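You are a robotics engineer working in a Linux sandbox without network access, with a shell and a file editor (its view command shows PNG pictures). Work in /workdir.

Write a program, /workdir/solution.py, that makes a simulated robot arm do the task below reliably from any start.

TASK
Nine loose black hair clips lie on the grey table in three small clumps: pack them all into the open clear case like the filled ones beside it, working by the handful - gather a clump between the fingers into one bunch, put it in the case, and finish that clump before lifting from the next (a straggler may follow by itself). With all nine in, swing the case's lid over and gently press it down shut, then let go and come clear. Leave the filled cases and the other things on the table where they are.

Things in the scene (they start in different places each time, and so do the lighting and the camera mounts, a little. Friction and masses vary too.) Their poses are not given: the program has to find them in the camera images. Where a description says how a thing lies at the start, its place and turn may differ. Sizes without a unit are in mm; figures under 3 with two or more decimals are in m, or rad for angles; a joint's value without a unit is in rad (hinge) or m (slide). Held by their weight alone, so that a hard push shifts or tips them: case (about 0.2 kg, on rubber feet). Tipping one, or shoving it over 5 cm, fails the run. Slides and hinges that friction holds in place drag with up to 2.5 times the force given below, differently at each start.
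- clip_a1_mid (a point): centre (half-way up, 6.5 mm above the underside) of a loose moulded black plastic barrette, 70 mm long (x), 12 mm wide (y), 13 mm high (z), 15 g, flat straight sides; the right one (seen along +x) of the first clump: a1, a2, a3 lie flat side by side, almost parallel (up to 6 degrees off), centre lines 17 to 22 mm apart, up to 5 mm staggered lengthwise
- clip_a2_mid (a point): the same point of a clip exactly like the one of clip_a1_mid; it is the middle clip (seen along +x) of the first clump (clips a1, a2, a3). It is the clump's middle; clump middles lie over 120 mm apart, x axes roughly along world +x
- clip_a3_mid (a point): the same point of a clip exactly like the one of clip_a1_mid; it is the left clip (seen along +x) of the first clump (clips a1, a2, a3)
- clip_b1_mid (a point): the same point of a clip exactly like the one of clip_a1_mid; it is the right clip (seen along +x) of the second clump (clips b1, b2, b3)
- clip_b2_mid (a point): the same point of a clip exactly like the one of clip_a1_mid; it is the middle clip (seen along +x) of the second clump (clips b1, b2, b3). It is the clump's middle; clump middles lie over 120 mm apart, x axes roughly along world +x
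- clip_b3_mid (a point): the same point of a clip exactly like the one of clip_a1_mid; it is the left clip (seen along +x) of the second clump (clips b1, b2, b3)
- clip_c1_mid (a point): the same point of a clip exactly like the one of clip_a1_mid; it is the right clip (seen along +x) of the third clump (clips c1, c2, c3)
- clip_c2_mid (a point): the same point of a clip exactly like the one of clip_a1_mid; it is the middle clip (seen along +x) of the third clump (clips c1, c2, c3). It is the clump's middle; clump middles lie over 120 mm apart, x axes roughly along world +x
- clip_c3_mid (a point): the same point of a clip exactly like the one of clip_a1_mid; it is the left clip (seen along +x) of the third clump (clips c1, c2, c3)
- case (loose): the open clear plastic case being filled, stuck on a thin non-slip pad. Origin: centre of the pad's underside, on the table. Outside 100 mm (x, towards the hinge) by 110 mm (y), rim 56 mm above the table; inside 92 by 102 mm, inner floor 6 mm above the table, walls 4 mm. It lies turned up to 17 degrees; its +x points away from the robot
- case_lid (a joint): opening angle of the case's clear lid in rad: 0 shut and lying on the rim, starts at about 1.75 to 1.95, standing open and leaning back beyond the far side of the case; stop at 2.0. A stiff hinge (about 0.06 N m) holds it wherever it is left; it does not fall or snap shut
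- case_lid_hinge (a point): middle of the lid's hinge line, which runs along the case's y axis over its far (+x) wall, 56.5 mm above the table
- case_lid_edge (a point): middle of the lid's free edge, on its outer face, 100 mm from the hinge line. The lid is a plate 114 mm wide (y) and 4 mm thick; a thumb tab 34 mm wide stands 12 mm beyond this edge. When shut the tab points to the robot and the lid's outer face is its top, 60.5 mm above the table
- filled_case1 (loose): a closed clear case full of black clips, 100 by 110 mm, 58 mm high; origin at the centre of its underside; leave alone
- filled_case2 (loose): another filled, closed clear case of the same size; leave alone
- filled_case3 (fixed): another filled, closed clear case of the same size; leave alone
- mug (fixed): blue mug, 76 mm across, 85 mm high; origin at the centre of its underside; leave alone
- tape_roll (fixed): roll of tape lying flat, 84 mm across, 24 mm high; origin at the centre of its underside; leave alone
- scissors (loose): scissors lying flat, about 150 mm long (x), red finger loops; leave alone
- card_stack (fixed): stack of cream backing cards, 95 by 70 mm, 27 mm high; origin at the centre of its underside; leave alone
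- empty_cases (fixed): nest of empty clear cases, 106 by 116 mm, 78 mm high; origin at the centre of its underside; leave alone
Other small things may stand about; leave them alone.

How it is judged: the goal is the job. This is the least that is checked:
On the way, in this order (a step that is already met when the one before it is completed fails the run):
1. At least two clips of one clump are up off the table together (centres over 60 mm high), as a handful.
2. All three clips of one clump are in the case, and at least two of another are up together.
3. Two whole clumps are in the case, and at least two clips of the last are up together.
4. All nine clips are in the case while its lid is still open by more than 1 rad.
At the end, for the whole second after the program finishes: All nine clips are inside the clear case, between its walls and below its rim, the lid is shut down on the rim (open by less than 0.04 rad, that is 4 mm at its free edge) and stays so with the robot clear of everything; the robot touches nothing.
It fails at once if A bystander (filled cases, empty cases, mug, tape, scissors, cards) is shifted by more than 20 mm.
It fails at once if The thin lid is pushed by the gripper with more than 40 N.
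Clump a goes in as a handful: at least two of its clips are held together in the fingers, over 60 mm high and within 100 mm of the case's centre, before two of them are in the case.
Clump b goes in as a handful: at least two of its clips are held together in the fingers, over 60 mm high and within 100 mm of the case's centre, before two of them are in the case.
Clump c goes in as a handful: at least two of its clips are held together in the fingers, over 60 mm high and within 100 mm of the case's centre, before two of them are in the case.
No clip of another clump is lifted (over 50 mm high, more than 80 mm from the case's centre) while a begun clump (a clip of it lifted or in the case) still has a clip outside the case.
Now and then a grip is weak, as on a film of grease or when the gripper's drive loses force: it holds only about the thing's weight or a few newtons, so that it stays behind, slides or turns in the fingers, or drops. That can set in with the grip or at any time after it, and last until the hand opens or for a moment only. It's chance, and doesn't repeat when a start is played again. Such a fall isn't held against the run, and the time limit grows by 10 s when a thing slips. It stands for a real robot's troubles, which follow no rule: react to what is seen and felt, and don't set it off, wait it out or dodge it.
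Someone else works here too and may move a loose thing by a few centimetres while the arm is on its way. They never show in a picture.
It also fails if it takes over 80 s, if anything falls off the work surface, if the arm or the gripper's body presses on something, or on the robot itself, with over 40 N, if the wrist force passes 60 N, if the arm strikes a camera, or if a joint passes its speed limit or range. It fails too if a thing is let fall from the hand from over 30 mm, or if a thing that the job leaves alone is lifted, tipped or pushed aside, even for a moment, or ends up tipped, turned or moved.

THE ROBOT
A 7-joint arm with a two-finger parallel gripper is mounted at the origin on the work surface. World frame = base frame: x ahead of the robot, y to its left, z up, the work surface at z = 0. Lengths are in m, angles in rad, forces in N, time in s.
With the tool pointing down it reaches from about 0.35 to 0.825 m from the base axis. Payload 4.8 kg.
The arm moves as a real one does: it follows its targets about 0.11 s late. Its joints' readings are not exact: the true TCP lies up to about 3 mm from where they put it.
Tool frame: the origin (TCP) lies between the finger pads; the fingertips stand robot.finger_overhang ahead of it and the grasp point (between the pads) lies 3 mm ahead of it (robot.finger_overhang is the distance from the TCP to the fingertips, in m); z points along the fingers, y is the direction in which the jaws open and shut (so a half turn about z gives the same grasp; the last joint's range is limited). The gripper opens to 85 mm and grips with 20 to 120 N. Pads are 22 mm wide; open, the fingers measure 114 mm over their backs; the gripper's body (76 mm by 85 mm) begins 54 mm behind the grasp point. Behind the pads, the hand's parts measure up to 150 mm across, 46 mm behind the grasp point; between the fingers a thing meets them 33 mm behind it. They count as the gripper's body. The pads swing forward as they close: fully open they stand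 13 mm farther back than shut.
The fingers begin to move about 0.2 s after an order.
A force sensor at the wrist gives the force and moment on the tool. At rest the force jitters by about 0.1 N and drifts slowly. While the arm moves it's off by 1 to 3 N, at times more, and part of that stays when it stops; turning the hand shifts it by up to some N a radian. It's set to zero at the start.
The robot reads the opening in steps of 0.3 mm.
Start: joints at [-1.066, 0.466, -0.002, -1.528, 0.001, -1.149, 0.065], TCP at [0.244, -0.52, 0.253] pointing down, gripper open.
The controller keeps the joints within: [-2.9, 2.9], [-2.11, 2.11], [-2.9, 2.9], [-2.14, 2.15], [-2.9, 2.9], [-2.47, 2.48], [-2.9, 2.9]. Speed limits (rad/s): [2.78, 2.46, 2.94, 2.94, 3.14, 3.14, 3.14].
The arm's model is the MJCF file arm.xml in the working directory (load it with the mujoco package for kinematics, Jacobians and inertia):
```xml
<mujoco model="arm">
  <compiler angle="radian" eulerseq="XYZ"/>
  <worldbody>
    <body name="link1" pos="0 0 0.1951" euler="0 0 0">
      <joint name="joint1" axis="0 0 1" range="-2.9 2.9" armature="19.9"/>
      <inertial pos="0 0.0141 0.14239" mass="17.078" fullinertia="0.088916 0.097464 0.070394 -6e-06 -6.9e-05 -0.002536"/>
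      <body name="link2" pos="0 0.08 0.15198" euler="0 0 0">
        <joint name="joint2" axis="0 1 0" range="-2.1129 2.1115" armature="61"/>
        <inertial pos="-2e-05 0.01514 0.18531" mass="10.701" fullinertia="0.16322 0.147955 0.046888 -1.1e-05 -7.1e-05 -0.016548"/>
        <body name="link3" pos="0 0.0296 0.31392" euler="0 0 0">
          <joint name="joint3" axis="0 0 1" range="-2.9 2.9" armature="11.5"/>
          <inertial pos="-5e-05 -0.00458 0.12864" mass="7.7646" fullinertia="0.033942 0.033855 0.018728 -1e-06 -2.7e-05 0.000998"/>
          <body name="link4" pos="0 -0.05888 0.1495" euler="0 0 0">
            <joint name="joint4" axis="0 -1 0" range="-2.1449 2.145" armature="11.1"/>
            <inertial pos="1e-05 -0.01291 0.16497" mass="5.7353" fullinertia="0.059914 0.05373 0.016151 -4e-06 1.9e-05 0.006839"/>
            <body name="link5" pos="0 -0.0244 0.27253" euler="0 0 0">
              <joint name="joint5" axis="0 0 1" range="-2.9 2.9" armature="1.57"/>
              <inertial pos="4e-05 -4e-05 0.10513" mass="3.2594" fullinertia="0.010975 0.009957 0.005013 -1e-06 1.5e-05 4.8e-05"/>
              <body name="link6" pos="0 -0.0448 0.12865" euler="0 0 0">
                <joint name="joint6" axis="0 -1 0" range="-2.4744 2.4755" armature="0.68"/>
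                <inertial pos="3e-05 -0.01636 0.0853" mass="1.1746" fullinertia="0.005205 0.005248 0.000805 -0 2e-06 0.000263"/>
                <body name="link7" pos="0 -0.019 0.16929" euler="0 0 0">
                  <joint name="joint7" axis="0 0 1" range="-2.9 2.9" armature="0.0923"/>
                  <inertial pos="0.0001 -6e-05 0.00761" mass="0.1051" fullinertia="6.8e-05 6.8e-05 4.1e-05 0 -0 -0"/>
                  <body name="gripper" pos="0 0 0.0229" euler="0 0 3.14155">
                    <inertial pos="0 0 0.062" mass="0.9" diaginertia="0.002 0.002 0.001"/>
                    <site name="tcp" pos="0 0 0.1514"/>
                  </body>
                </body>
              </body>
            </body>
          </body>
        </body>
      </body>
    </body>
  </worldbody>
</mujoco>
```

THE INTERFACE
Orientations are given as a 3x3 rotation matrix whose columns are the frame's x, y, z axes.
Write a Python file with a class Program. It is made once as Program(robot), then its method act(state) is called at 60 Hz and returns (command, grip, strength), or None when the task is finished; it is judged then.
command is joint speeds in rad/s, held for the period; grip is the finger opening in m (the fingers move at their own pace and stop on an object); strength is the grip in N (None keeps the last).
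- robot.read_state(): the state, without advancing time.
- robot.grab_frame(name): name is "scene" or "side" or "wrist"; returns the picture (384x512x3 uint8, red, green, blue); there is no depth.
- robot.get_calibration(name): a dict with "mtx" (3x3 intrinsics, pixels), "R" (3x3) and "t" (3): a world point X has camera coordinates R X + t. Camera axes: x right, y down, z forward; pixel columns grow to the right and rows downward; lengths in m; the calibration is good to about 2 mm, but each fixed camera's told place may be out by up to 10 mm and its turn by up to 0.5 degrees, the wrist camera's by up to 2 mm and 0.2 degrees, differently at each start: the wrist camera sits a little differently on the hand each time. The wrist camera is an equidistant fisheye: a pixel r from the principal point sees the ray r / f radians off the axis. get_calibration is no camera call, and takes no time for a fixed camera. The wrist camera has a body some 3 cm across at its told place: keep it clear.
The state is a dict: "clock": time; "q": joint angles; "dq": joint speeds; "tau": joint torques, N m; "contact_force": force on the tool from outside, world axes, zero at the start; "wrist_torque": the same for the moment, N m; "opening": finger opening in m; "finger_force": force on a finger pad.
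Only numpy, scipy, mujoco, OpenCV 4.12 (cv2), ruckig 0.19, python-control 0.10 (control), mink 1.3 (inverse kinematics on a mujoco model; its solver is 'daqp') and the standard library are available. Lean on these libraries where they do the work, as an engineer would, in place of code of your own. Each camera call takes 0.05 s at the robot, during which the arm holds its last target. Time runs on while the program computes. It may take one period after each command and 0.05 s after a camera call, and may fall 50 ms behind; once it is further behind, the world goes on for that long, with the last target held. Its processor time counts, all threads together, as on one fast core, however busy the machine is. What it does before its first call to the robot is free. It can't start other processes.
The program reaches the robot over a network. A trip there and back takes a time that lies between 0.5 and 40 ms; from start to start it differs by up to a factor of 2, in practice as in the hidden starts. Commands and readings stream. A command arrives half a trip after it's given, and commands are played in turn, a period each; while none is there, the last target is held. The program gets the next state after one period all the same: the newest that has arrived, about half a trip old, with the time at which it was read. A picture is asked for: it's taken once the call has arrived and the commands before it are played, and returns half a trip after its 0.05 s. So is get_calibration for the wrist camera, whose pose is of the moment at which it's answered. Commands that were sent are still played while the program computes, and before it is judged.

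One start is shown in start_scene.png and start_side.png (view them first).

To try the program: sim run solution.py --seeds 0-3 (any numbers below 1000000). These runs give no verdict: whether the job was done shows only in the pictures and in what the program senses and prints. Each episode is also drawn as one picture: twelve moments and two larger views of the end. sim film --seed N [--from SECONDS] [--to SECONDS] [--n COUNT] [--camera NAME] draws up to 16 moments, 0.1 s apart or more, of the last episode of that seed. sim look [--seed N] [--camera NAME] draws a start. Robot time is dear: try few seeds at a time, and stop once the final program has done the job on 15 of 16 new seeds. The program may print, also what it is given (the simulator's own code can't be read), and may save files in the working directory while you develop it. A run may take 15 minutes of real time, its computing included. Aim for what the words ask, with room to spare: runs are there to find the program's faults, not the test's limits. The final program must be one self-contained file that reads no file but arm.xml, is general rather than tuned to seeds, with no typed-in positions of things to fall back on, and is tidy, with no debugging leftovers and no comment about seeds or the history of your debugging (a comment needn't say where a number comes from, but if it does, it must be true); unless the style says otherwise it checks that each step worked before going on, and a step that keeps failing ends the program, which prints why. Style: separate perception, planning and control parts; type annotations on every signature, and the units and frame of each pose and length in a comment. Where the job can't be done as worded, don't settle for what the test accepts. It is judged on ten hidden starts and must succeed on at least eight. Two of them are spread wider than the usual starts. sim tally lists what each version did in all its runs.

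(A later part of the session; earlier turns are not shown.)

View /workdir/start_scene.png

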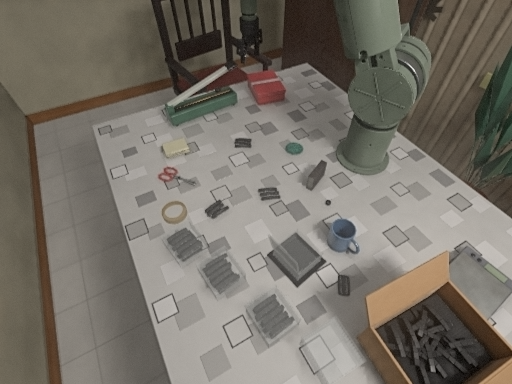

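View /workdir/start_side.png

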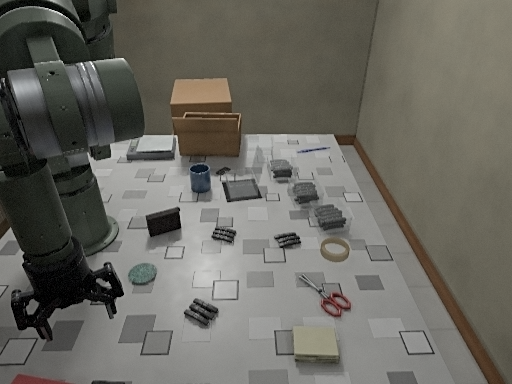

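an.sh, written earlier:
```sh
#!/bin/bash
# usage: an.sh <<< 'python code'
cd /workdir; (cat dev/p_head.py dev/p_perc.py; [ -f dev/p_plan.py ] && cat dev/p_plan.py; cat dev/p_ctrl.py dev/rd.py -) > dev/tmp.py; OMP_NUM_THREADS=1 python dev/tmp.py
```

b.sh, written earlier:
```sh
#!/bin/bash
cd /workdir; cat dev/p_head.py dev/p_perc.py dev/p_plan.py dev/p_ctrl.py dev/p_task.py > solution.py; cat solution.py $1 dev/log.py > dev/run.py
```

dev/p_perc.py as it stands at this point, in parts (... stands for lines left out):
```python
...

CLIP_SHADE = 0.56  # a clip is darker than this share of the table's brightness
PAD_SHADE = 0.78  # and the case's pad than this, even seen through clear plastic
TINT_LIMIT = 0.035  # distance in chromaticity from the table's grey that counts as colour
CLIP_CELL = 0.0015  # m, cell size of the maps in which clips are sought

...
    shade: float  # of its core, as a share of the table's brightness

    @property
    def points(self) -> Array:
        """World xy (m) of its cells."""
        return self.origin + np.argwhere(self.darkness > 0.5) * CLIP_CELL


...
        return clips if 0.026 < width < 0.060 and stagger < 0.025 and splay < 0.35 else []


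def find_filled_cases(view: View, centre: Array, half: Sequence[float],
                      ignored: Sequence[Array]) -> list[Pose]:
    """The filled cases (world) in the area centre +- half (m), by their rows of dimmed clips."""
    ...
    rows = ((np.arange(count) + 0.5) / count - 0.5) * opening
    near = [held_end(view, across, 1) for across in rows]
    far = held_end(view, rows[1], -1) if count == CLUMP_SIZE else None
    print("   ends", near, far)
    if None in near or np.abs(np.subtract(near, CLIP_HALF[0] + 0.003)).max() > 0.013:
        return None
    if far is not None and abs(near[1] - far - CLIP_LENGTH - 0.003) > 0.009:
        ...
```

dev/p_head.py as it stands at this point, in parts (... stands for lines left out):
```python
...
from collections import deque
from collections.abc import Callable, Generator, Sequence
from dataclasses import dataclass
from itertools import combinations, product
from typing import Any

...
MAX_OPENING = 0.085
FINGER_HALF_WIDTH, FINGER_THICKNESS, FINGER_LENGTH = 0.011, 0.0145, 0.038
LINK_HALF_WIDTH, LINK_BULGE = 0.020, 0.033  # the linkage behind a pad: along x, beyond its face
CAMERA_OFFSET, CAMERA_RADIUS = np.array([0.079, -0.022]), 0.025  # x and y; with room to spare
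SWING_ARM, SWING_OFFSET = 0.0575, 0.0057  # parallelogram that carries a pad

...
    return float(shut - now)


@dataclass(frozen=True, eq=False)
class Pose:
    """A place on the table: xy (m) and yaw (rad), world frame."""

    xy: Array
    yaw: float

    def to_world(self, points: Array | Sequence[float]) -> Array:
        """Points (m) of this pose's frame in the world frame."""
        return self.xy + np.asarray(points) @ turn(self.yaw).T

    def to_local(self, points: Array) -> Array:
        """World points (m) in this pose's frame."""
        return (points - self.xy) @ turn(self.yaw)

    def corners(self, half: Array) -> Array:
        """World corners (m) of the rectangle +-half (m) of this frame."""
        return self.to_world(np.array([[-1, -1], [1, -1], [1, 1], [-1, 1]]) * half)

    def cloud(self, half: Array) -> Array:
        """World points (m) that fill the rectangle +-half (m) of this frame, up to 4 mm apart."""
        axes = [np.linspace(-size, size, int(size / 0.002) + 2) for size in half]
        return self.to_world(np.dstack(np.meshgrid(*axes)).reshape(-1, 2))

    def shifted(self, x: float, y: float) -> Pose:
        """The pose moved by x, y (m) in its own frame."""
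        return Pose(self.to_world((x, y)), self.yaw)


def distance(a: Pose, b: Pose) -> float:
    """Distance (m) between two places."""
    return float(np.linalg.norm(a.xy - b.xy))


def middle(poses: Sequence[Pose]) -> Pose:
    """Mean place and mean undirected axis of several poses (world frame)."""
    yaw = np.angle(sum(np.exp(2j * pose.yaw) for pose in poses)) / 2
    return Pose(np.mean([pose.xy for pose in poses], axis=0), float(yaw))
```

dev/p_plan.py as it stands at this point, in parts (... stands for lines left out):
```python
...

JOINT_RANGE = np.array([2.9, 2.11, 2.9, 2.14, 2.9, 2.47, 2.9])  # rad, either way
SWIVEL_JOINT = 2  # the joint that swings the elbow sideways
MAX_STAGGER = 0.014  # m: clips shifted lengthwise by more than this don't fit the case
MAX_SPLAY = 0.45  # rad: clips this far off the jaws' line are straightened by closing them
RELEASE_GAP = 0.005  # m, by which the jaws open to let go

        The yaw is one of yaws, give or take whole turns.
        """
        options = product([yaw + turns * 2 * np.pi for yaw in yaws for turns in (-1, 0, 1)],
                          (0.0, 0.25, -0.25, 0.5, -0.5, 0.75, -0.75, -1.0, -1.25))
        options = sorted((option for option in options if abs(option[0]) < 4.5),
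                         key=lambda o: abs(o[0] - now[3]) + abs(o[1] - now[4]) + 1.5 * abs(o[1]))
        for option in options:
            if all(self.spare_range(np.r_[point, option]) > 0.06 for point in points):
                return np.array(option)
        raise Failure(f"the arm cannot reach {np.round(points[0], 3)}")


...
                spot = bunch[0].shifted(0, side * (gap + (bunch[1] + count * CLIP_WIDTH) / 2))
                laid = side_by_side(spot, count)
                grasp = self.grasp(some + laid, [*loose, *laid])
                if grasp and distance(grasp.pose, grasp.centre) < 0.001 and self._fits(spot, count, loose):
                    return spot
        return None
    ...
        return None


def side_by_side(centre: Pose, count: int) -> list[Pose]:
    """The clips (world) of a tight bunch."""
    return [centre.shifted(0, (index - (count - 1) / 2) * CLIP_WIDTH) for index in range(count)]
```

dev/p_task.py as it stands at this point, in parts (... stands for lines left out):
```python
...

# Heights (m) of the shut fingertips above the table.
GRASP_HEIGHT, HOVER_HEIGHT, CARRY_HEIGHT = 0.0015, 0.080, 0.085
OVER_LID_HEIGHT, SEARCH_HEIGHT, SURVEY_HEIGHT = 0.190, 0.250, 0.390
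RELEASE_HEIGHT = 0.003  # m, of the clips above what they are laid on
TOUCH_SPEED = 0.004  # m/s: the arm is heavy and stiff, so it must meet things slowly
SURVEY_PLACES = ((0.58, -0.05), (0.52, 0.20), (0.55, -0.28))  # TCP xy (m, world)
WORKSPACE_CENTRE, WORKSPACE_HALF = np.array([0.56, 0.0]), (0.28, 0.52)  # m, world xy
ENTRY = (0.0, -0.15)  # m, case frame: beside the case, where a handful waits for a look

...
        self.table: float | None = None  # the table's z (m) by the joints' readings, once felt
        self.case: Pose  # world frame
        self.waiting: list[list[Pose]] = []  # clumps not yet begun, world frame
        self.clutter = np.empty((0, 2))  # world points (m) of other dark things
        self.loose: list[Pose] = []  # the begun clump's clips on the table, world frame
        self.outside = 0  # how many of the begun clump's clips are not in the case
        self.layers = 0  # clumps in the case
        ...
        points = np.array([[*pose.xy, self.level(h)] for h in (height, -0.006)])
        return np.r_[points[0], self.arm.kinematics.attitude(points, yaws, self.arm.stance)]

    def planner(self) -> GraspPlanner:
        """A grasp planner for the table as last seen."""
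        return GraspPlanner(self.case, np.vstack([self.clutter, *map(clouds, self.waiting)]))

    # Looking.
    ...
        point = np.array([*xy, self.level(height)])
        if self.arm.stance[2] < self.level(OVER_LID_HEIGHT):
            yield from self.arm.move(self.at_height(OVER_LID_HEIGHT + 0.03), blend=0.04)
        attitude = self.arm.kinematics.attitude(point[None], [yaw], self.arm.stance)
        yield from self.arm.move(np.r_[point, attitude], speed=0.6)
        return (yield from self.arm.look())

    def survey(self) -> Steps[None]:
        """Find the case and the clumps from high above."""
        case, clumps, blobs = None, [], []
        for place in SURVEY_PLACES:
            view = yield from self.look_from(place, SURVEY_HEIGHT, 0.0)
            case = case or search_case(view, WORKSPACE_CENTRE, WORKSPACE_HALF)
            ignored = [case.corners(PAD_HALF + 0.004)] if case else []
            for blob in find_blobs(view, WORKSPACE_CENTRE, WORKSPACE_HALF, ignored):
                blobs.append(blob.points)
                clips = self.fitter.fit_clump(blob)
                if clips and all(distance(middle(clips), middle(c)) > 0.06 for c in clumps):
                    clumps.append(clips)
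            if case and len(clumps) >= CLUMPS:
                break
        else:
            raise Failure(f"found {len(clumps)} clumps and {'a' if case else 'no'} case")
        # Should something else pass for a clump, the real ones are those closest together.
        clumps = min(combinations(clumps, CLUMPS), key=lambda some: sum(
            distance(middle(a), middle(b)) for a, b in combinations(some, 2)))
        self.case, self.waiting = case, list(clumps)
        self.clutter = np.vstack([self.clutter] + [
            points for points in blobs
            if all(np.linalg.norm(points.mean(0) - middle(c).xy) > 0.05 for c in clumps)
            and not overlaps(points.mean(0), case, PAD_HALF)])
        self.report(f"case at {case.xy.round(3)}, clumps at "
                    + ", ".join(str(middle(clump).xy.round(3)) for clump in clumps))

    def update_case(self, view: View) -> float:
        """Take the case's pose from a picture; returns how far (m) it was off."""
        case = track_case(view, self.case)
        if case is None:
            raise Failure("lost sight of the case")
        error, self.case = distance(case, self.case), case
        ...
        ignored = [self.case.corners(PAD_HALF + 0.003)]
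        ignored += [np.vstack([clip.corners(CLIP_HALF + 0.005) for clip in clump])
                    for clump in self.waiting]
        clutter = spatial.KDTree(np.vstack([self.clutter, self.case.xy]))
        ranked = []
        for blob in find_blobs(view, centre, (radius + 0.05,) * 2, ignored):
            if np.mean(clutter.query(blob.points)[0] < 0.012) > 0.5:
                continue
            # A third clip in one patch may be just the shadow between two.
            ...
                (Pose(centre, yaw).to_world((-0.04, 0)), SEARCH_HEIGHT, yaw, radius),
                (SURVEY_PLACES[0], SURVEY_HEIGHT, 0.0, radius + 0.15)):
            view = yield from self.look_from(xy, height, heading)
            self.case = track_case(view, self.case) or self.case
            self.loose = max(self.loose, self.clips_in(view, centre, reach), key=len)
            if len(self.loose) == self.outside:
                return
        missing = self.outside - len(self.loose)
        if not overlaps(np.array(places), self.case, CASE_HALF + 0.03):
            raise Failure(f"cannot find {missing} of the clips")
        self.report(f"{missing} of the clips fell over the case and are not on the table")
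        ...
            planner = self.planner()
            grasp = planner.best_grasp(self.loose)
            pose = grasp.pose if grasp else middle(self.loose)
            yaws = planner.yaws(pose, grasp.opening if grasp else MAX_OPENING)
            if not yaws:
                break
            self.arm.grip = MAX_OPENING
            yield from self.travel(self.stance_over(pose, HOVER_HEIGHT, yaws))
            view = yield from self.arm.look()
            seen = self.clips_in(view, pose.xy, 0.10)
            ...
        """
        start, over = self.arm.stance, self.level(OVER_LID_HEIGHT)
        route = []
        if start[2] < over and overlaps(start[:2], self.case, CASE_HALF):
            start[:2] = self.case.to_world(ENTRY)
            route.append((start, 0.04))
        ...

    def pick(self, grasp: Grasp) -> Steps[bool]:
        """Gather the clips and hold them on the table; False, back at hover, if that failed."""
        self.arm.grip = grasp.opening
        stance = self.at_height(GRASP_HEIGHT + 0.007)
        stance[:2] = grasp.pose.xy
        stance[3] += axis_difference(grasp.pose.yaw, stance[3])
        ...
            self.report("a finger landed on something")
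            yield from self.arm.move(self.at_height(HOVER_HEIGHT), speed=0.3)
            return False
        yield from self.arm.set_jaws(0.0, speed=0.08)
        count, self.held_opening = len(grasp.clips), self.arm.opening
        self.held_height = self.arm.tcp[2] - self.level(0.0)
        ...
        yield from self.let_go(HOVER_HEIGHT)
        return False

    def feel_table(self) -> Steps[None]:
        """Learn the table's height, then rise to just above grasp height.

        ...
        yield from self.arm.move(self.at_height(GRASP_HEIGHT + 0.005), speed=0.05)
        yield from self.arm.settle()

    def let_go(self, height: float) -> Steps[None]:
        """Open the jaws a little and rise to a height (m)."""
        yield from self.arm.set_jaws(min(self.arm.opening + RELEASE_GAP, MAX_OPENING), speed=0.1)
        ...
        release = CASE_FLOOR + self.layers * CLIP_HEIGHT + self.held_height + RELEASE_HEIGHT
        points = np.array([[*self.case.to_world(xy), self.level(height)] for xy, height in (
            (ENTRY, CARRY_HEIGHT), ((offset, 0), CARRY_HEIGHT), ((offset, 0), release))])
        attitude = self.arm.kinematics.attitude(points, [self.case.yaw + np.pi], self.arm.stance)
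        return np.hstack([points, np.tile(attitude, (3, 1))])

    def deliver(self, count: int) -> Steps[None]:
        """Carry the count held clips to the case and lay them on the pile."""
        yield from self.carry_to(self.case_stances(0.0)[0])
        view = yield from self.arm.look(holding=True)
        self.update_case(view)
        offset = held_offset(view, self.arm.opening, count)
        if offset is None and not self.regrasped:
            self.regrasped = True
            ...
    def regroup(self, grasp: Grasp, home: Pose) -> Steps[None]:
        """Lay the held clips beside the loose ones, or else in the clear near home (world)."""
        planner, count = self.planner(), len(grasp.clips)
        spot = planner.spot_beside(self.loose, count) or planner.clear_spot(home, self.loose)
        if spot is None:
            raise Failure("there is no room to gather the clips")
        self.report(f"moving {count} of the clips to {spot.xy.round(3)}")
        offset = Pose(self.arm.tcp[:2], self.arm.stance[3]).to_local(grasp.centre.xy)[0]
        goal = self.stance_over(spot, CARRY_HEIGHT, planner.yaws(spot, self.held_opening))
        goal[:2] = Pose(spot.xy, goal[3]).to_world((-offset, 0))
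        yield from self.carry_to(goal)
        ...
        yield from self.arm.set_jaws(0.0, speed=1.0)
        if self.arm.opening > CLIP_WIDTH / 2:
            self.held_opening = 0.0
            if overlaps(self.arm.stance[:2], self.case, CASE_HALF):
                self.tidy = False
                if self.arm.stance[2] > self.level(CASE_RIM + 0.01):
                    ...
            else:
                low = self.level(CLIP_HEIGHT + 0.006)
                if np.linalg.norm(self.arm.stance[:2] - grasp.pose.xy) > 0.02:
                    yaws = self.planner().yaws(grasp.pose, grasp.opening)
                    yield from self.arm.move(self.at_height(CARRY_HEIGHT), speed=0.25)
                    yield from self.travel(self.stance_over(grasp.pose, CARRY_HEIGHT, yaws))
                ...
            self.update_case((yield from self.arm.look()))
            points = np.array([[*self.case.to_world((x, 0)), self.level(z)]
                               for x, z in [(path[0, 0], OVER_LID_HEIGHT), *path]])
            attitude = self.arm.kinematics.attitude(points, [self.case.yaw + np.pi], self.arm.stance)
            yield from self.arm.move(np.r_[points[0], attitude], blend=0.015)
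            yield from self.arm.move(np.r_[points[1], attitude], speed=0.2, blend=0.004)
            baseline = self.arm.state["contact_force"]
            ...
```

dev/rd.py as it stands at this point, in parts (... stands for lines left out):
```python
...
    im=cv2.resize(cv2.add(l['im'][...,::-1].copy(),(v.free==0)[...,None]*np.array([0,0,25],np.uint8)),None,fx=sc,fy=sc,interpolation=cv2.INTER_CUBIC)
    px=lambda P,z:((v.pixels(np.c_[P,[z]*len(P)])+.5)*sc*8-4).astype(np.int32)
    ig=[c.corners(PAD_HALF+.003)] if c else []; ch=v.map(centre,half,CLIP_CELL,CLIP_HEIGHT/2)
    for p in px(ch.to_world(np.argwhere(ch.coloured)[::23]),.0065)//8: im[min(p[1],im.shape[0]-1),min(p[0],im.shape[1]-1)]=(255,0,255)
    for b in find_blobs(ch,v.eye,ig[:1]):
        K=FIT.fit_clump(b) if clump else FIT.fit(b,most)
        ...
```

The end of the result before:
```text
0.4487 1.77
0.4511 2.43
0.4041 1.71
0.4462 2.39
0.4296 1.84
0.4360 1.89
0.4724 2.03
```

View /workdir/pics/v0.png

View /workdir/pics/v1.png

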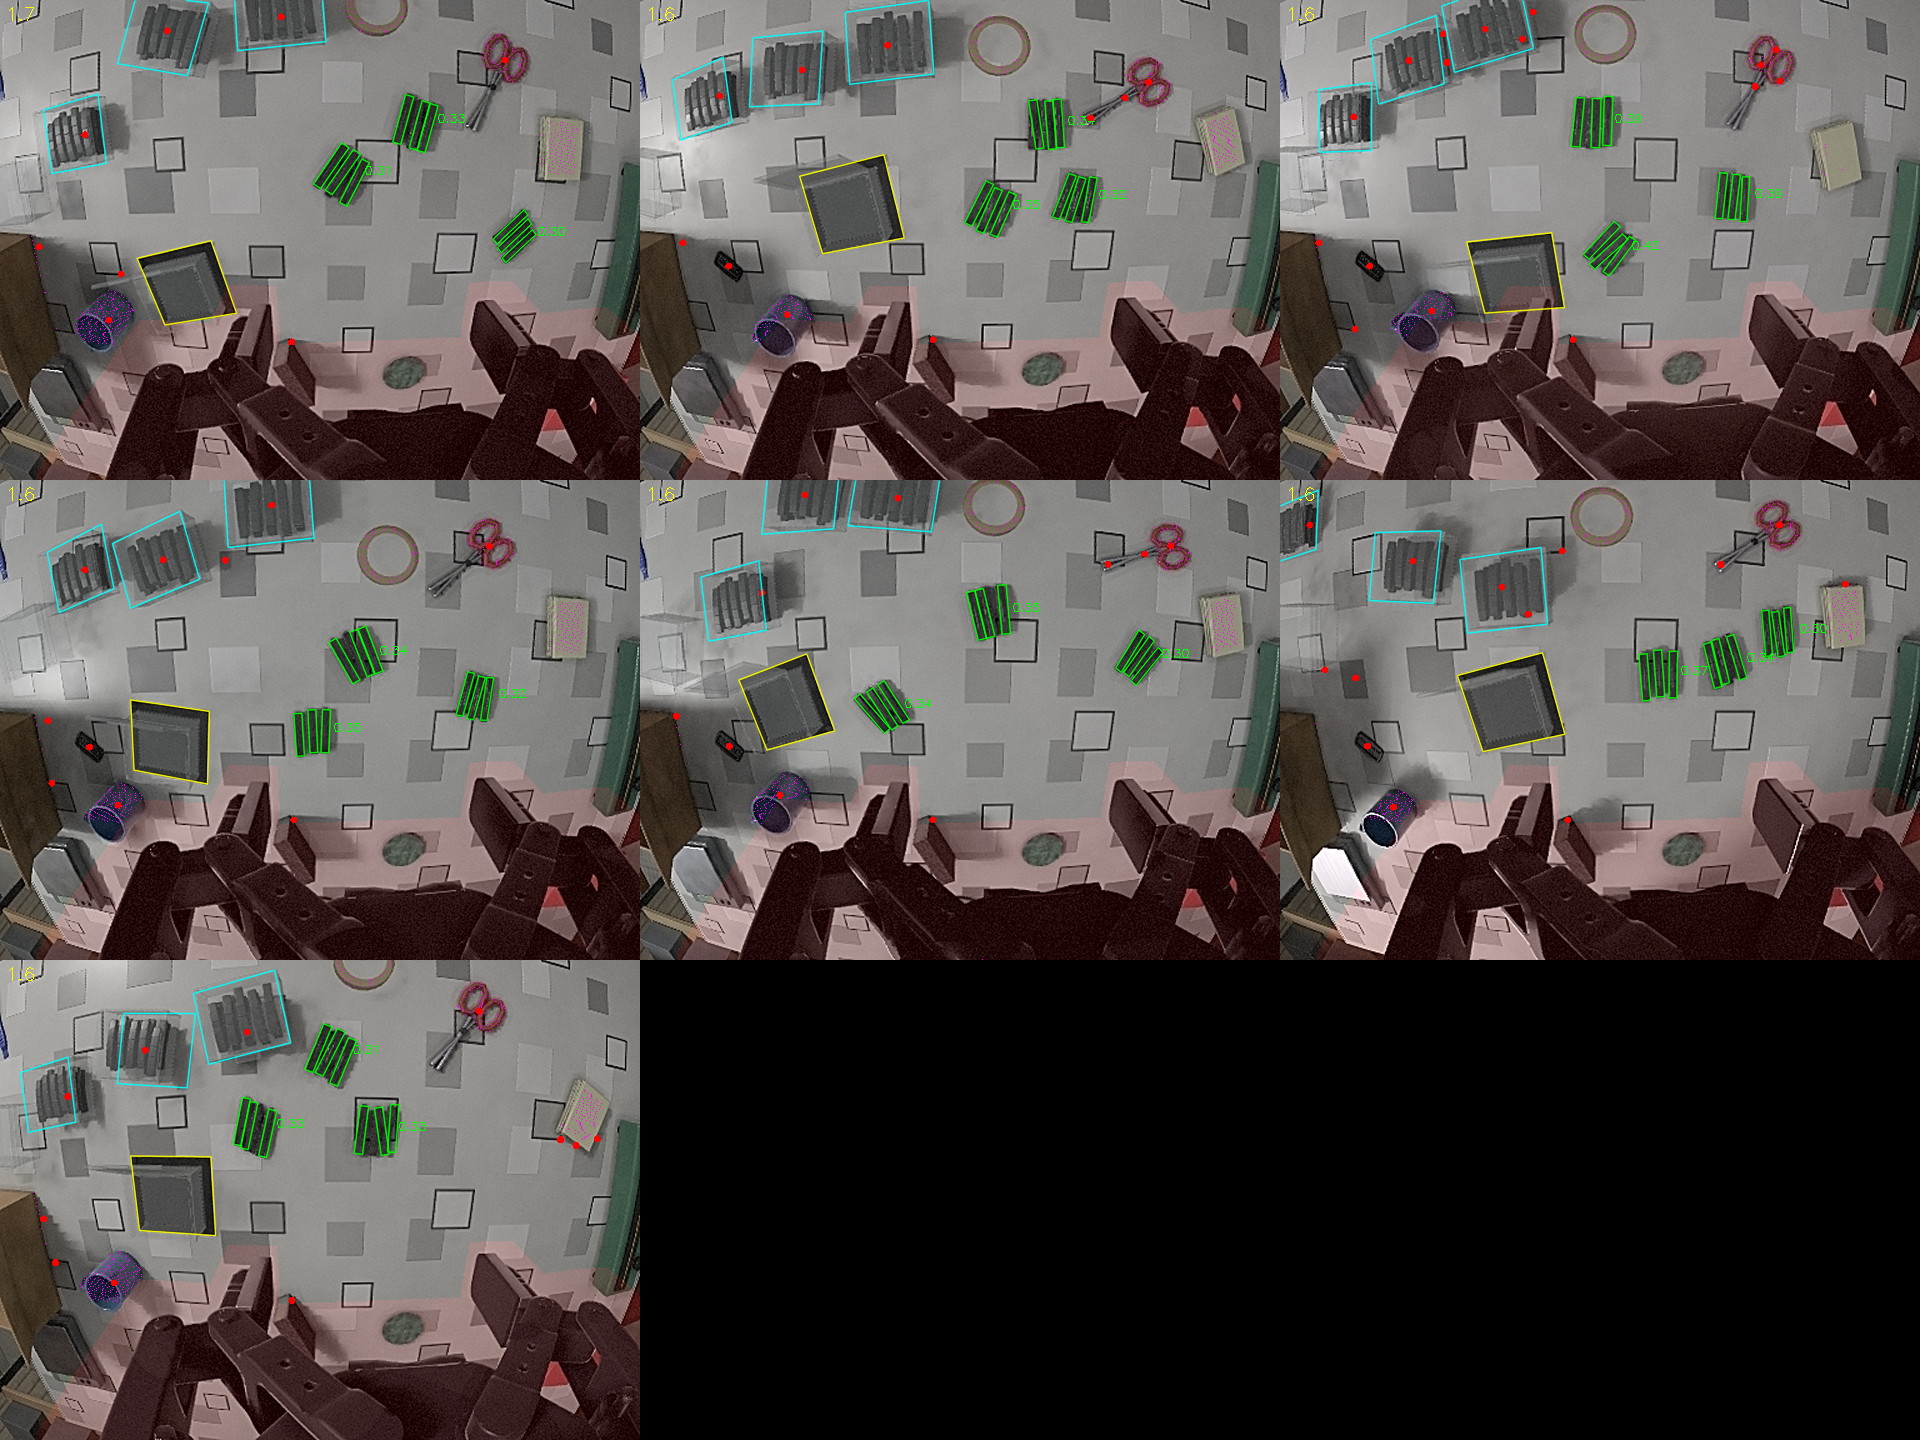

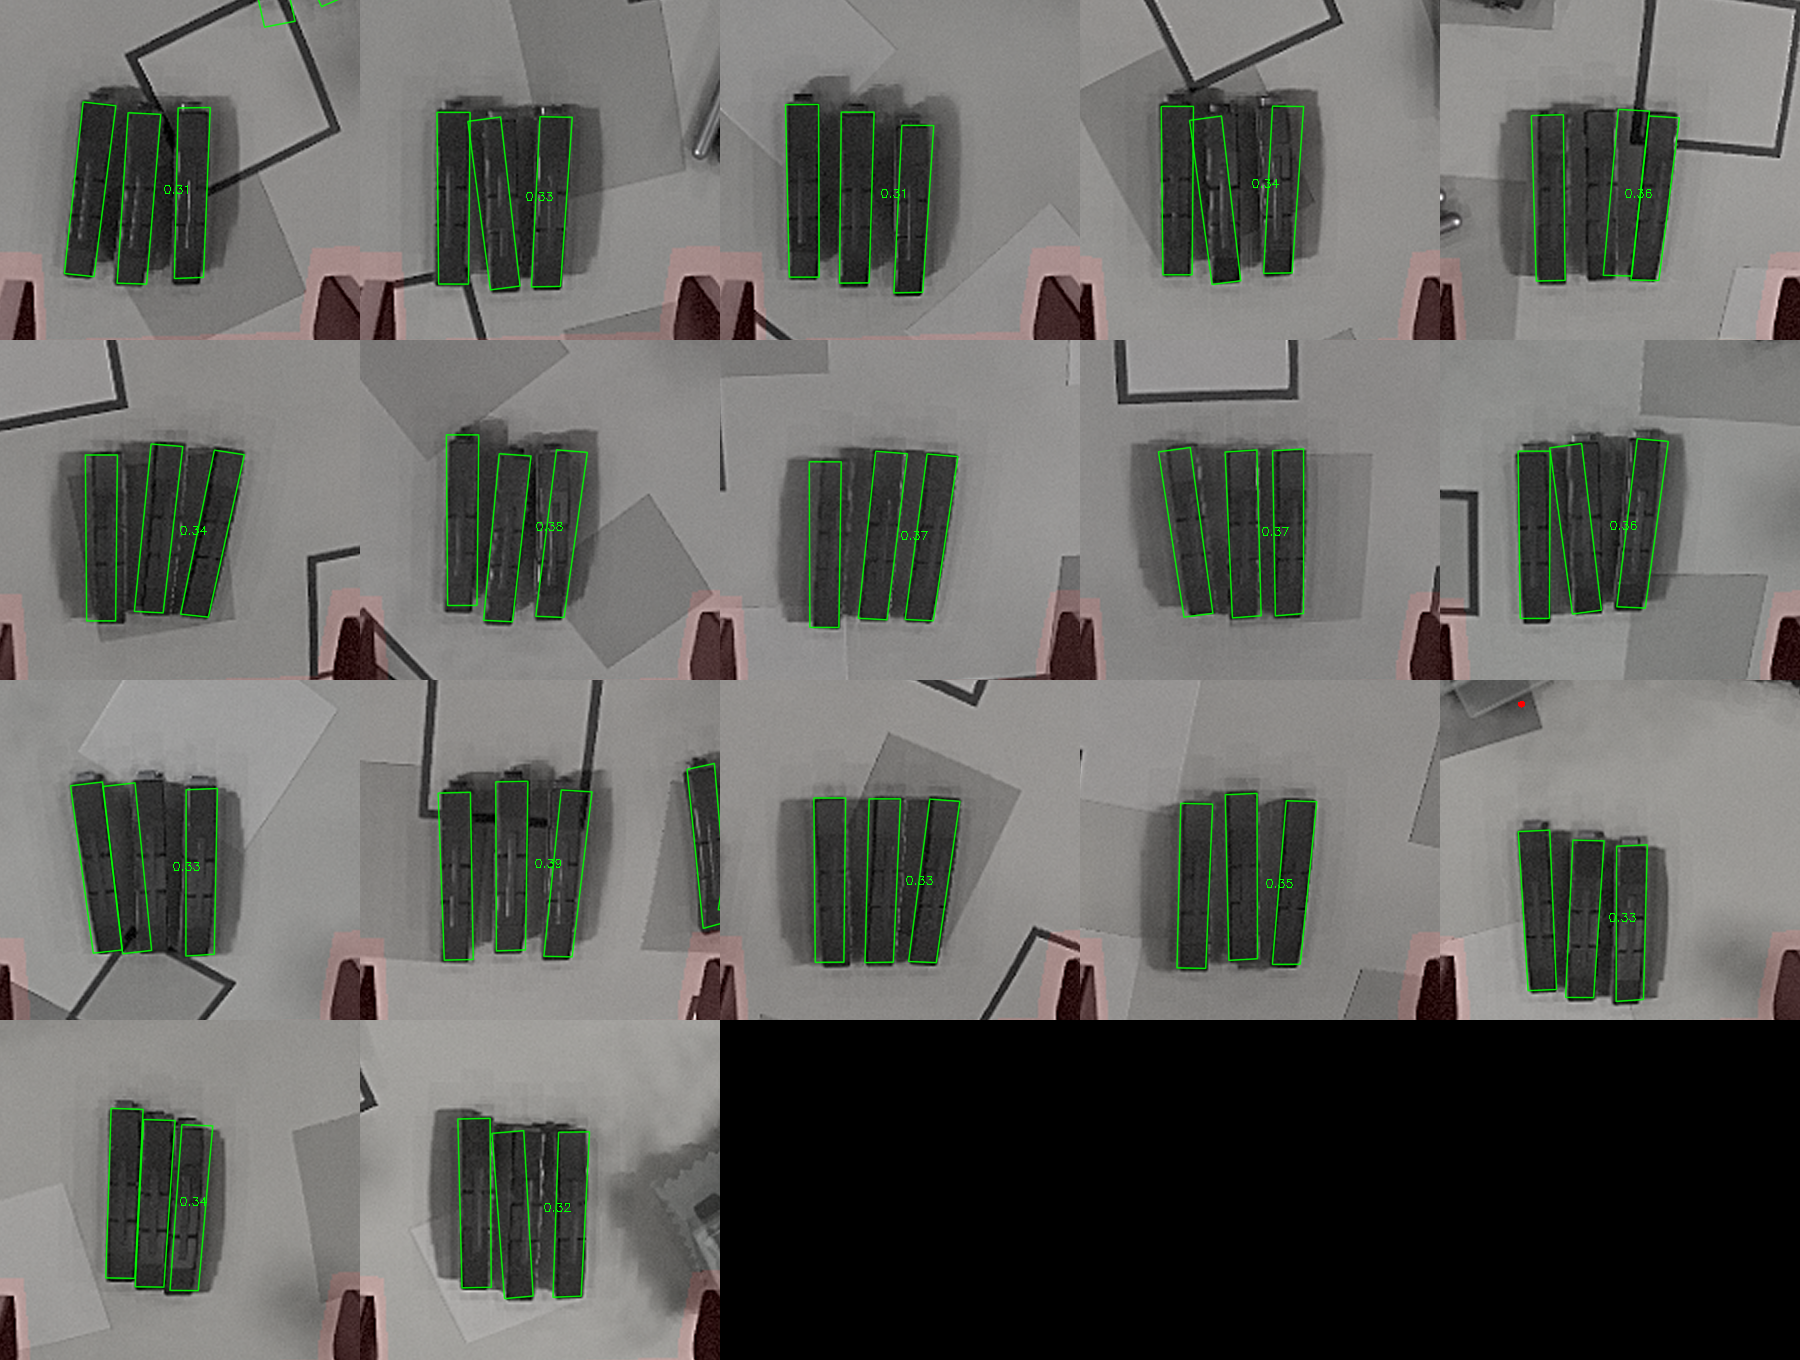

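```bash
cd /workdir && python - <<'E'
exec(open('dev/ed.py').read())
s=open('dev/p_perc.py').read()
s=sub(s,"TINT_LIMIT = 0.035","TINT_LIMIT = 0.022")
s=sub(s,"def find_filled_cases",'''def find_coloured(chart: Map) -> Array:
    """World points (m) of the coloured things on a map."""
    solid = cv2.morphologyEx(chart.coloured.astype(np.uint8), cv2.MORPH_OPEN, chart.disc(0.007))
    return chart.to_world(2 * np.argwhere(cv2.dilate(solid, chart.disc(0.007))[::2, ::2]))


def find_filled_cases''')
s=sub(s,'    print("   ends", near, far)\n','')
s=sub(s,"np.argwhere(self.darkness > 0.5)","np.argwhere(self.darkness > 0.5)")
s=sub(s,"    @property\n    def points","    @cached_property\n    def points")
open('dev/p_perc.py','w').write(s)
s=open('dev/p_head.py').read()
s=sub(s,"from itertools","from functools import cached_property\nfrom itertools")
s=sub(s,"CAMERA_OFFSET, ","BODY_HALF = (0.038, 0.043)  # x and y\nCAMERA_OFFSET, ")
open('dev/p_head.py','w').write(s)

s=open('dev/p_plan.py').read()
s=between(s,"        options = product(","        raise Failure(f\"the arm",'''        options = product([yaw + turns * 2 * np.pi for yaw in yaws for turns in (-1, 0, 1)],
                          np.arange(-1.5, 0.8, 0.25))
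        options = sorted((option for option in options if abs(option[0]) < 4.6),
                         key=lambda o: abs(o[0] - now[3]) + abs(o[1] - now[4]) + 0.9 * abs(o[1]))
        for margin, option in product((0.08, 0.035), options):
            if all(self.spare_range(np.r_[point, option]) > margin for point in points):
                return np.array(option)
''')
s=between(s,"@dataclass(frozen=True, eq=False)\nclass Grasp","def side_by_side",'''@dataclass(frozen=True, eq=False)
class Grasp:
    """Jaws set about some clips."""

    pose: Pose  # between the pads, x along the clips; world frame
    opening: float  # m
    clips: list[Pose]  # world frame
    offset: float  # m, from the clips' middle to the pads, along the pose's x
    clearance: float  # m, between the hand and everything else


def gap(points: Array, pose: Pose, half: Array | Sequence[float]) -> float:
    """Least distance (m, negative inside) of world points from the box +-half (m) at pose."""
    return float((np.abs(pose.to_local(points)) - half).max(-1).min(initial=np.inf))


def clouds(clips: Sequence[Pose]) -> Array:
    """World points (m) that fill the clips."""
    return np.vstack([np.empty((0, 2))] + [clip.cloud(CLIP_HALF) for clip in clips])


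def bunch_of(clips: Sequence[Pose], offset: float = 0.0) -> tuple[Pose, float] | None:
    """Middle (world) and width (m) of the clips at an offset (m) along them from their middle.

    None unless jaws closing there would make a neat bunch of them.
    """
    mean = middle(clips)
    lengthwise = mean.to_local(np.array([clip.xy for clip in clips]))[:, 0]
    x = (lengthwise.max() + lengthwise.min()) / 2 + offset
    splay = max(abs(axis_difference(clip.yaw, mean.yaw)) for clip in clips)
    held = CLIP_HALF[0] + FINGER_HALF_WIDTH - np.abs(lengthwise - x).max()
    if np.ptp(lengthwise) > MAX_STAGGER or splay > MAX_SPLAY or held < 0.008:
        return None
    points = mean.to_local(clouds(clips))
    across = points[np.abs(points[:, 0] - x) < FINGER_HALF_WIDTH + 0.003, 1]
    return mean.shifted(x, (across.max() + across.min()) / 2), float(np.ptp(across))


def subsets(clips: Sequence[Pose]) -> list[list[Pose]]:
    """All non-empty selections of the clips, the largest first."""
    return [list(some) for size in range(len(clips), 0, -1) for some in combinations(clips, size)]


class GraspPlanner:
    """Finds room for the hand among the things on the table."""

    OFFSETS = (0.0, 0.01, -0.01, 0.02, -0.02, 0.027, -0.027, 0.033, -0.033, 0.037, -0.037)  # m

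    def __init__(self, case: Pose, filled: Sequence[Pose], low: Array,
                 blocked: Sequence[Grasp]) -> None:
        """case, filled: world frame; low: world points (m) that only the fingers can reach.

        blocked: grasps that ran into something.
        """
        self.lid = case.shifted(HINGE[0] + 0.025, 0).cloud(np.array([0.025, LID_HALF_WIDTH]))
        self.tall = np.vstack([self.lid, case.cloud(CASE_HALF)]
                              + [other.cloud(CASE_HALF + 0.003) for other in filled])
        self.low, self.blocked = low, blocked

    def yaws(self, pose: Pose) -> list[float]:
        """Tool yaws (rad) at which the camera, with the hand down at pose, clears the lid."""
        cameras = [Pose(pose.xy, yaw).shifted(CAMERA_OFFSET[0], -CAMERA_OFFSET[1])
                   for yaw in (pose.yaw, pose.yaw + np.pi)]
        return [camera.yaw for camera in cameras if gap(self.lid, camera, (0, 0)) > CAMERA_RADIUS]

    def passes_lid(self, start: Array, end: Array, opening: float) -> bool:
        """Whether the hand, at any yaw, could graze the lid from start to end (m, world xy)."""
        radius = np.hypot(opening / 2 + LINK_BULGE, LINK_HALF_WIDTH) + 0.012
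        return bool(spatial.distance.cdist(np.linspace(start, end, 30), self.lid).min() < radius)

    def _clearance(self, pose: Pose, opening: float, clips: Array) -> float:
        """Room (m) around the hand at pose and the jaws' sweep; clips: world points to avoid."""
        fingers = (FINGER_HALF_WIDTH, opening / 2 + FINGER_THICKNESS)
        return min(gap(clips, pose, fingers), gap(self.low, pose, fingers),
                   gap(self.tall, pose, (LINK_HALF_WIDTH, opening / 2 + LINK_BULGE)),
                   gap(self.lid, pose, BODY_HALF))

    def grasp(self, clips: Sequence[Pose], loose: Sequence[Pose],
              offsets: Sequence[float] = OFFSETS) -> Grasp | None:
        """The most central, widest grasp with room that takes just these of the loose clips."""
        others = clouds([clip for clip in loose if clip not in clips])
        best = None
        for offset in offsets:
            if (bunch := bunch_of(clips, offset)) is None or not self.yaws(bunch[0]):
                continue
            pose, width = bunch
            for opening in np.minimum((MAX_OPENING, width + 0.016, width + 0.008), MAX_OPENING):
                if opening < width + 0.007 or any(
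                        distance(pose, failed.pose) < 0.008 and abs(opening - failed.opening) < 0.005
                        for failed in self.blocked):
                    continue
                grasp = Grasp(pose, opening, list(clips), offset,
                              self._clearance(pose, opening, others))
                if grasp.clearance > 0.004:
                    return grasp
                if grasp.clearance > (best.clearance if best else -0.002):
                    best = grasp
        return best

    def best_grasp(self, loose: Sequence[Pose]) -> Grasp | None:
        """A grasp of all loose clips (world), else of some that can be laid beside the rest."""
        fallback = None
        for some in subsets(loose):
            if grasp := self.grasp(some, loose):
                rest = [clip for clip in loose if clip not in some]
                if not rest or self.spot_beside(rest, len(some)):
                    return grasp
                fallback = fallback or grasp
        return fallback

    def _fits(self, spot: Pose, width: float, loose: Sequence[Pose]) -> bool:
        """Whether clips of this width (m) can be laid at spot (world), wherever they are held."""
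        others = clouds(loose)
        return REACH[0] < np.linalg.norm(spot.xy) < REACH[1] and all(
            self._clearance(spot.shifted(x, 0), width + RELEASE_GAP, others) > 0.003
            and self.yaws(spot.shifted(x, 0)) for x in (-0.035, -0.015, 0.0, 0.015, 0.035))

    def spot_beside(self, loose: Sequence[Pose], count: int) -> Pose | None:
        """Where (world) count clips can be laid so that one grasp takes them with loose ones."""
        width = count * CLIP_WIDTH
        for some in subsets(loose):
            if (bunch := bunch_of(some)) is None:
                continue
            for space, side in product((0.021, 0.025, 0.029), (1, -1)):
                spot = bunch[0].shifted(0, side * (space + (bunch[1] + width) / 2))
                laid = side_by_side(spot, count)
                if self._fits(spot, width, loose) and self.grasp(some + laid, [*loose, *laid], [0]):
                    return spot
        return None

    def clear_spot(self, near: Pose, loose: Sequence[Pose]) -> Pose | None:
        """A place (world) close to near with room for a whole clump and the open jaws."""
        for x, y in sorted(product(np.arange(-4, 5) * 0.025, repeat=2), key=np.linalg.norm):
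            if self._fits(near.shifted(x, y), MAX_OPENING + 0.01, loose):
                return near.shifted(x, y)
        return None


''')
s=sub(s,"MAX_STAGGER =","REACH = (0.42, 0.74)  # m from the base axis, within which clips are laid on the table\nMAX_STAGGER =")
open('dev/p_plan.py','w').write(s)

s=open('dev/p_task.py').read()
s=sub(s,"0.190, 0.250, 0.390","0.190, 0.250, 0.420")
s=sub(s,"((0.58, -0.05), (0.52, 0.20), (0.55, -0.28))","((0.59, -0.06), (0.50, 0.16), (0.52, -0.28))")
s=sub(s,"np.array([0.56, 0.0]), (0.28, 0.52)","np.array([0.58, 0.0]), (0.30, 0.50)")
s=sub(s,"        self.clutter = np.empty((0, 2))  # world points (m) of other dark things\n","        self.filled: list[Pose] = []  # the filled cases, world frame\n        self.clutter = np.empty((0, 2))  # world points (m) of other dark or coloured things\n        self.blocked: list[Grasp] = []  # grasps that ran into something\n")
s=sub(s,"return GraspPlanner(self.case, np.vstack([self.clutter, *map(clouds, self.waiting)]))","low = np.vstack([self.clutter, *map(clouds, self.waiting)])\n        return GraspPlanner(self.case, self.filled, low, self.blocked)")
s=between(s,"    def survey(","    def update_case",'''    def survey(self) -> Steps[None]:
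        """Find the case, the clumps and the things to be left alone from high above."""
        case, views, things = None, [], []
        clumps: list[tuple[float, list[Pose]]] = []  # shade and clips
        for place in SURVEY_PLACES:
            view = yield from self.look_from(place, SURVEY_HEIGHT, 0.0)
            views.append(view)
            case = case or find_case(view, WORKSPACE_CENTRE, WORKSPACE_HALF)
            chart = view.map(WORKSPACE_CENTRE, WORKSPACE_HALF, CLIP_CELL, CLIP_HEIGHT / 2)
            things.append(find_coloured(chart))
            for blob in find_blobs(chart, view.eye, [case.corners(PAD_HALF + 0.004)] if case else []):
                things.append(blob.points[::3])
                clips = self.fitter.fit_clump(blob)
                if clips and all(distance(middle(clips), middle(c)) > 0.06 for _, c in clumps):
                    clumps.append((blob.shade, clips))
            if case and len(clumps) >= CLUMPS:
                break
        else:
            raise Failure(f"found {len(clumps)} clumps and {'a' if case else 'no'} case")
        clumps.sort(key=lambda clump: clump[0])  # whatever else passes for a clump is paler
        self.case, self.waiting = case, [clips for _, clips in clumps[:CLUMPS]]
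        known = [(case, PAD_HALF + 0.006)] + [(middle(c), np.full(2, 0.046)) for c in self.waiting]
        self.filled = find_filled_cases(views[0], WORKSPACE_CENTRE, WORKSPACE_HALF,
                                        [pose.corners(half) for pose, half in known])
        self.clutter = np.vstack(things)
        for pose, half in known:
            self.clutter = self.clutter[(np.abs(pose.to_local(self.clutter)) > half).any(1)]
        self.report(f"case at {case.xy.round(3)}, clumps at "
                    + ", ".join(str(middle(clump).xy.round(3)) for clump in self.waiting))

''')
s=sub(s,"        for blob in find_blobs(view, centre, (radius + 0.05,) * 2, ignored):","        chart = view.map(centre, (radius + 0.05,) * 2, CLIP_CELL, CLIP_HEIGHT / 2)\n        for blob in find_blobs(chart, view.eye, ignored):")
s=sub(s,'''        clutter = spatial''','''        ignored += [other.corners(CASE_HALF) for other in self.filled]
        clutter = spatial''')
s=sub(s,"if np.mean(clutter.query(blob.points)[0] < 0.012) > 0.5:","if blob.shade > 0.5 or np.mean(clutter.query(blob.points)[0] < 0.012) > 0.5:")
s=sub(s,"if not overlaps(np.array(places), self.case, CASE_HALF + 0.03):","if gap(np.array(places), self.case, CASE_HALF) > 0.03:")
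s=sub(s,"start[2] < over and overlaps(start[:2], self.case, CASE_HALF):","start[2] < over and self.over_case():")
s=sub(s,"if overlaps(self.arm.stance[:2], self.case, CASE_HALF):","if self.over_case():")
s=sub(s,"    def planner(",'''    def over_case(self) -> bool:
        """Whether the hand is above or inside the case."""
        return gap(self.arm.stance[None, :2], self.case, CASE_HALF) < 0

    def planner(''')
s=sub(s,"distance(grasp.pose, grasp.centre) < 0.001","grasp.offset == 0")
s=sub(s,"planner.yaws(pose, grasp.opening if grasp else MAX_OPENING)","planner.yaws(pose)")
s=sub(s,"planner.yaws(spot, self.held_opening)","planner.yaws(spot)")
s=sub(s,"self.planner().yaws(grasp.pose, grasp.opening)","self.planner().yaws(grasp.pose)")
s=sub(s,".to_local(grasp.centre.xy)[0]",".to_local(grasp.pose.to_world((-grasp.offset, 0)))[0]")
s=sub(s,"self.arm.grip = MAX_OPENING\n            yield from self.travel","self.arm.grip = grasp.opening if grasp else MAX_OPENING\n            yield from self.travel")
s=sub(s,'''        spot = planner.spot_beside(self.loose, count) or planner.clear_spot(home, self.loose)
''','''        near = Pose(0.7 * home.xy + 0.3 * self.case.to_world(ENTRY), grasp.pose.yaw)
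        spot = planner.spot_beside(self.loose, count) or planner.clear_spot(near, self.loose)
''')
s=between(s,"        self.arm.grip = grasp.opening\n        stance = self.at_height","        yield from self.arm.set_jaws(0.0, speed=0.08)",'''        if not (yield from self.come_down(grasp)):
            self.report("the hand landed on something")
            self.blocked.append(grasp)
            yield from self.arm.move(self.at_height(HOVER_HEIGHT), speed=0.2)
            return False
''')
s=between(s,"    def feel_table","    def let_go",'''    def come_down(self, grasp: Grasp) -> Steps[bool]:
        """Lower the open jaws about the clips; False if the hand landed on something."""
        self.arm.grip = grasp.opening
        tight = grasp.opening < MAX_OPENING or grasp.clearance < 0.008
        speed = 1.5 * TOUCH_SPEED if tight else 0.018
        # The open fingertips are still above the clips here, and the linkage above the cases.
        stance = self.at_height(0.021 - pad_setback(grasp.opening))
        stance[:2] = grasp.pose.xy
        stance[3] += axis_difference(grasp.pose.yaw, stance[3])
        yield from self.arm.move(stance, speed=0.1 if tight else 0.13)
        if tight:
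            yield from self.arm.settle()
        if self.table is None:
            low = self.level(0.008 - pad_setback(grasp.opening))
            if (yield from self.arm.sink(low, speed, 4.0)) is not None:
                return False
            yield from self.feel_table()
        return (yield from self.arm.sink(self.level(GRASP_HEIGHT), speed, 4.0)) is None

    def feel_table(self) -> Steps[None]:
        """Learn the table's height, then rise to just above grasp height.

        The pads swing down as the jaws close, and they press no harder than their drive allows.
        """
        opening = self.arm.grip
        yield from self.arm.settle()
        for _ in range(3):
            if (yield from self.arm.set_jaws(0.042, 0.025, until=self.arm.force_rise(2.0))):
                break
            felt = self.arm.tcp[2] - pad_setback(self.arm.opening)  # no table above this
            yield from self.arm.set_jaws(opening, 0.1)
            yield from self.arm.sink(felt + pad_setback(opening) + 0.001, TOUCH_SPEED, 4.0)
        else:
            raise Failure("the table is not felt where it should be")
        self.table = self.arm.tcp[2] - self.overhang + pad_setback(self.arm.opening)
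        self.report(f"the table is felt at z = {self.table * 1000:.1f} mm")
        self.arm.grip = opening
        yield from self.arm.move(self.at_height(GRASP_HEIGHT + 0.003), speed=0.05)
        yield from self.arm.settle()

''')
s=sub(s,'''        attitude = self.arm.kinematics.attitude(points, [self.case.yaw + np.pi], self.arm.stance)
        return np.hstack([points, np.tile(attitude, (3, 1))])
''','''        attitude = self.arm.kinematics.attitude
        inside = attitude(points[1:], [self.case.yaw + np.pi], self.arm.stance)
        beside = attitude(points[:1], inside[0] + np.linspace(-0.6, 0.6, 7), np.r_[points[0], inside])
        return np.hstack([points, [beside, inside, inside]])
''')
s=sub(s,'''        self.update_case(view)
        offset = held''','''        self.case = track_case(view, self.case) or self.case
        offset = held''')
open('dev/p_task.py','w').write(s)
s=open('dev/rd.py').read().replace("for p in px(ch.to_world(np.argwhere(ch.coloured)[::23]),.0065)//8","for p in px(find_coloured(ch)[::3],.0065)//8"); open('dev/rd.py','w').write(s)
E
dev/an.sh <<'E'
now=np.array([.55,-.1,.03,0,0]); t=time.time()
for x in (.34,.37,.40,.44,.5,.56,.62):
  row=''
  for y in (.03,.1,.2,.32):
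    row+=' |'
    for yaw in (-.4,0,.4):
        c=Pose(np.array([x,y]),yaw); P=np.array([[*c.to_world(xy),h] for xy,h in [((0,-.15),.108),((0,0),.108),((0,0),.034)]])
        try: a=KIN.attitude(P[1:],[yaw+np.pi],now)
        except Failure: row+='   IN  '; continue
        try: b=KIN.attitude(P[:1],a[0]+np.linspace(-.6,.6,7),np.r_[P[0],a])
        except Failure: row+='  ENT  '; continue
        try: l=KIN.attitude(np.array([[*c.to_world((u,0)),z+.022] for u,z in lid_path()[[0,-1]]]),[yaw+np.pi],np.r_[P[0],a])
        except Failure: row+='  LID  '; continue
        row+=' %s%+.1f%s'%('+' if a[0]>0 else '-',a[1],'!' if abs(b[0]-a[0])>1 else '*' if abs(l[0]-a[0])>1 else ' ')
  print(x,row)
print(time.time()-t)
E
dev/b.sh; sim run dev/run.py --seeds 5,7,8
```

```text
0.34  | --1.2  --1.0  --1.0  | --1.5  --1.0  --0.8  | +-0.5! --1.2  --0.8  | ++0.0  ++0.0  ++0.0 
0.37  | --1.2  --0.8  --0.8  | --1.5  --1.0  --0.5  | +-0.2! --1.2  --0.8  | ++0.0  ++0.0  ++0.0 
0.4  | --1.2  --0.8  --0.5  | +-0.2* --1.0  --0.5  | +-0.2  --1.2  --0.8  | ++0.0  ++0.0  ++0.0 
0.44  | --1.2  --0.8  --0.2  | ++0.0  --1.0  --0.5  | ++0.0  ++0.0  --0.8  | ++0.0  ++0.0  ++0.2 
0.5  | ++0.0  --0.8  --0.2  | ++0.0  ++0.2  --0.5  | ++0.0  ++0.0  --0.8  | ++0.0  ++0.0  ++0.2 
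0.56  | ++0.0  ++0.5  --0.2  | ++0.0  ++0.2  --0.2  | ++0.0  ++0.0  --0.8  | ++0.0  ++0.0  ++0.2 
0.62  | ++0.0  ++0.5  --0.2  | ++0.0  ++0.2  --0.2  | ++0.0  ++0.0  --0.5  | ++0.0  ++0.0  ++0.5 
1.2896325588226318
seed 5: ran (57.64 s, 1.83 s of it while the program computed)
  peaks (forces smoothed over 0.04 s; joint_speed as a share of its limit): {'wrist_N': 31.05, 'joint_speed': 0.75}
  printed:
    data/log_0.4724.pkl
      1.6 s: case at [0.478 0.215], clumps at [ 0.686 -0.039], [ 0.579 -0.103], [0.584 0.073]
      7.7 s: the table is felt at z = 1.7 mm
     17.7 s: clump 1 is in the case
     24.0 s: moving 3 of the clips to [0.6   0.002]
     38.0 s: clump 2 is in the case
     48.7 s: clump 3 is in the case
     56.2 s: the lid came to rest -0.1 mm above its shut height
     56.3 s: all clips are packed and the lid is shut
seed 7: ran (50.59 s, 1.62 s of it while the program computed)
  peaks (forces smoothed over 0.04 s; joint_speed as a share of its limit): {'wrist_N': 30.79, 'joint_speed': 0.75}
  printed:
    data/log_0.4462.pkl
      1.6 s: case at [0.431 0.228], clumps at [ 0.51  -0.267], [ 0.452 -0.012], [ 0.572 -0.08 ]
      7.1 s: the table is felt at z = 1.3 mm
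     17.0 s: clump 1 is in the case
     29.3 s: clump 2 is in the case
     41.8 s: clump 3 is in the case
     49.1 s: the lid came to rest 0.5 mm above its shut height
     49.3 s: all clips are packed and the lid is shut
seed 8: ran (50.56 s, 1.72 s of it while the program computed)
  peaks (forces smoothed over 0.04 s; joint_speed as a share of its limit): {'wrist_N': 31.22, 'joint_speed': 0.72}; upsets: ['case was moved 16 mm at 4.0 s']
  printed:
    data/log_0.4296.pkl
      1.6 s: case at [0.497 0.262], clumps at [ 0.573 -0.3  ], [0.494 0.092], [ 0.632 -0.064]
      7.2 s: the table is felt at z = 1.5 mm
     17.1 s: clump 1 is in the case
     30.0 s: clump 2 is in the case
     41.8 s: clump 3 is in the case
     49.1 s: the lid came to rest 0.1 mm above its shut height
     49.3 s: all clips are packed and the lid is shut
seed 5 drawn, picture: /workdir/pics/film_14_5.png
seed 7 drawn, picture: /workdir/pics/film_14_7.png
seed 8 drawn, picture: /workdir/pics/film_14_8.png
3 run
```

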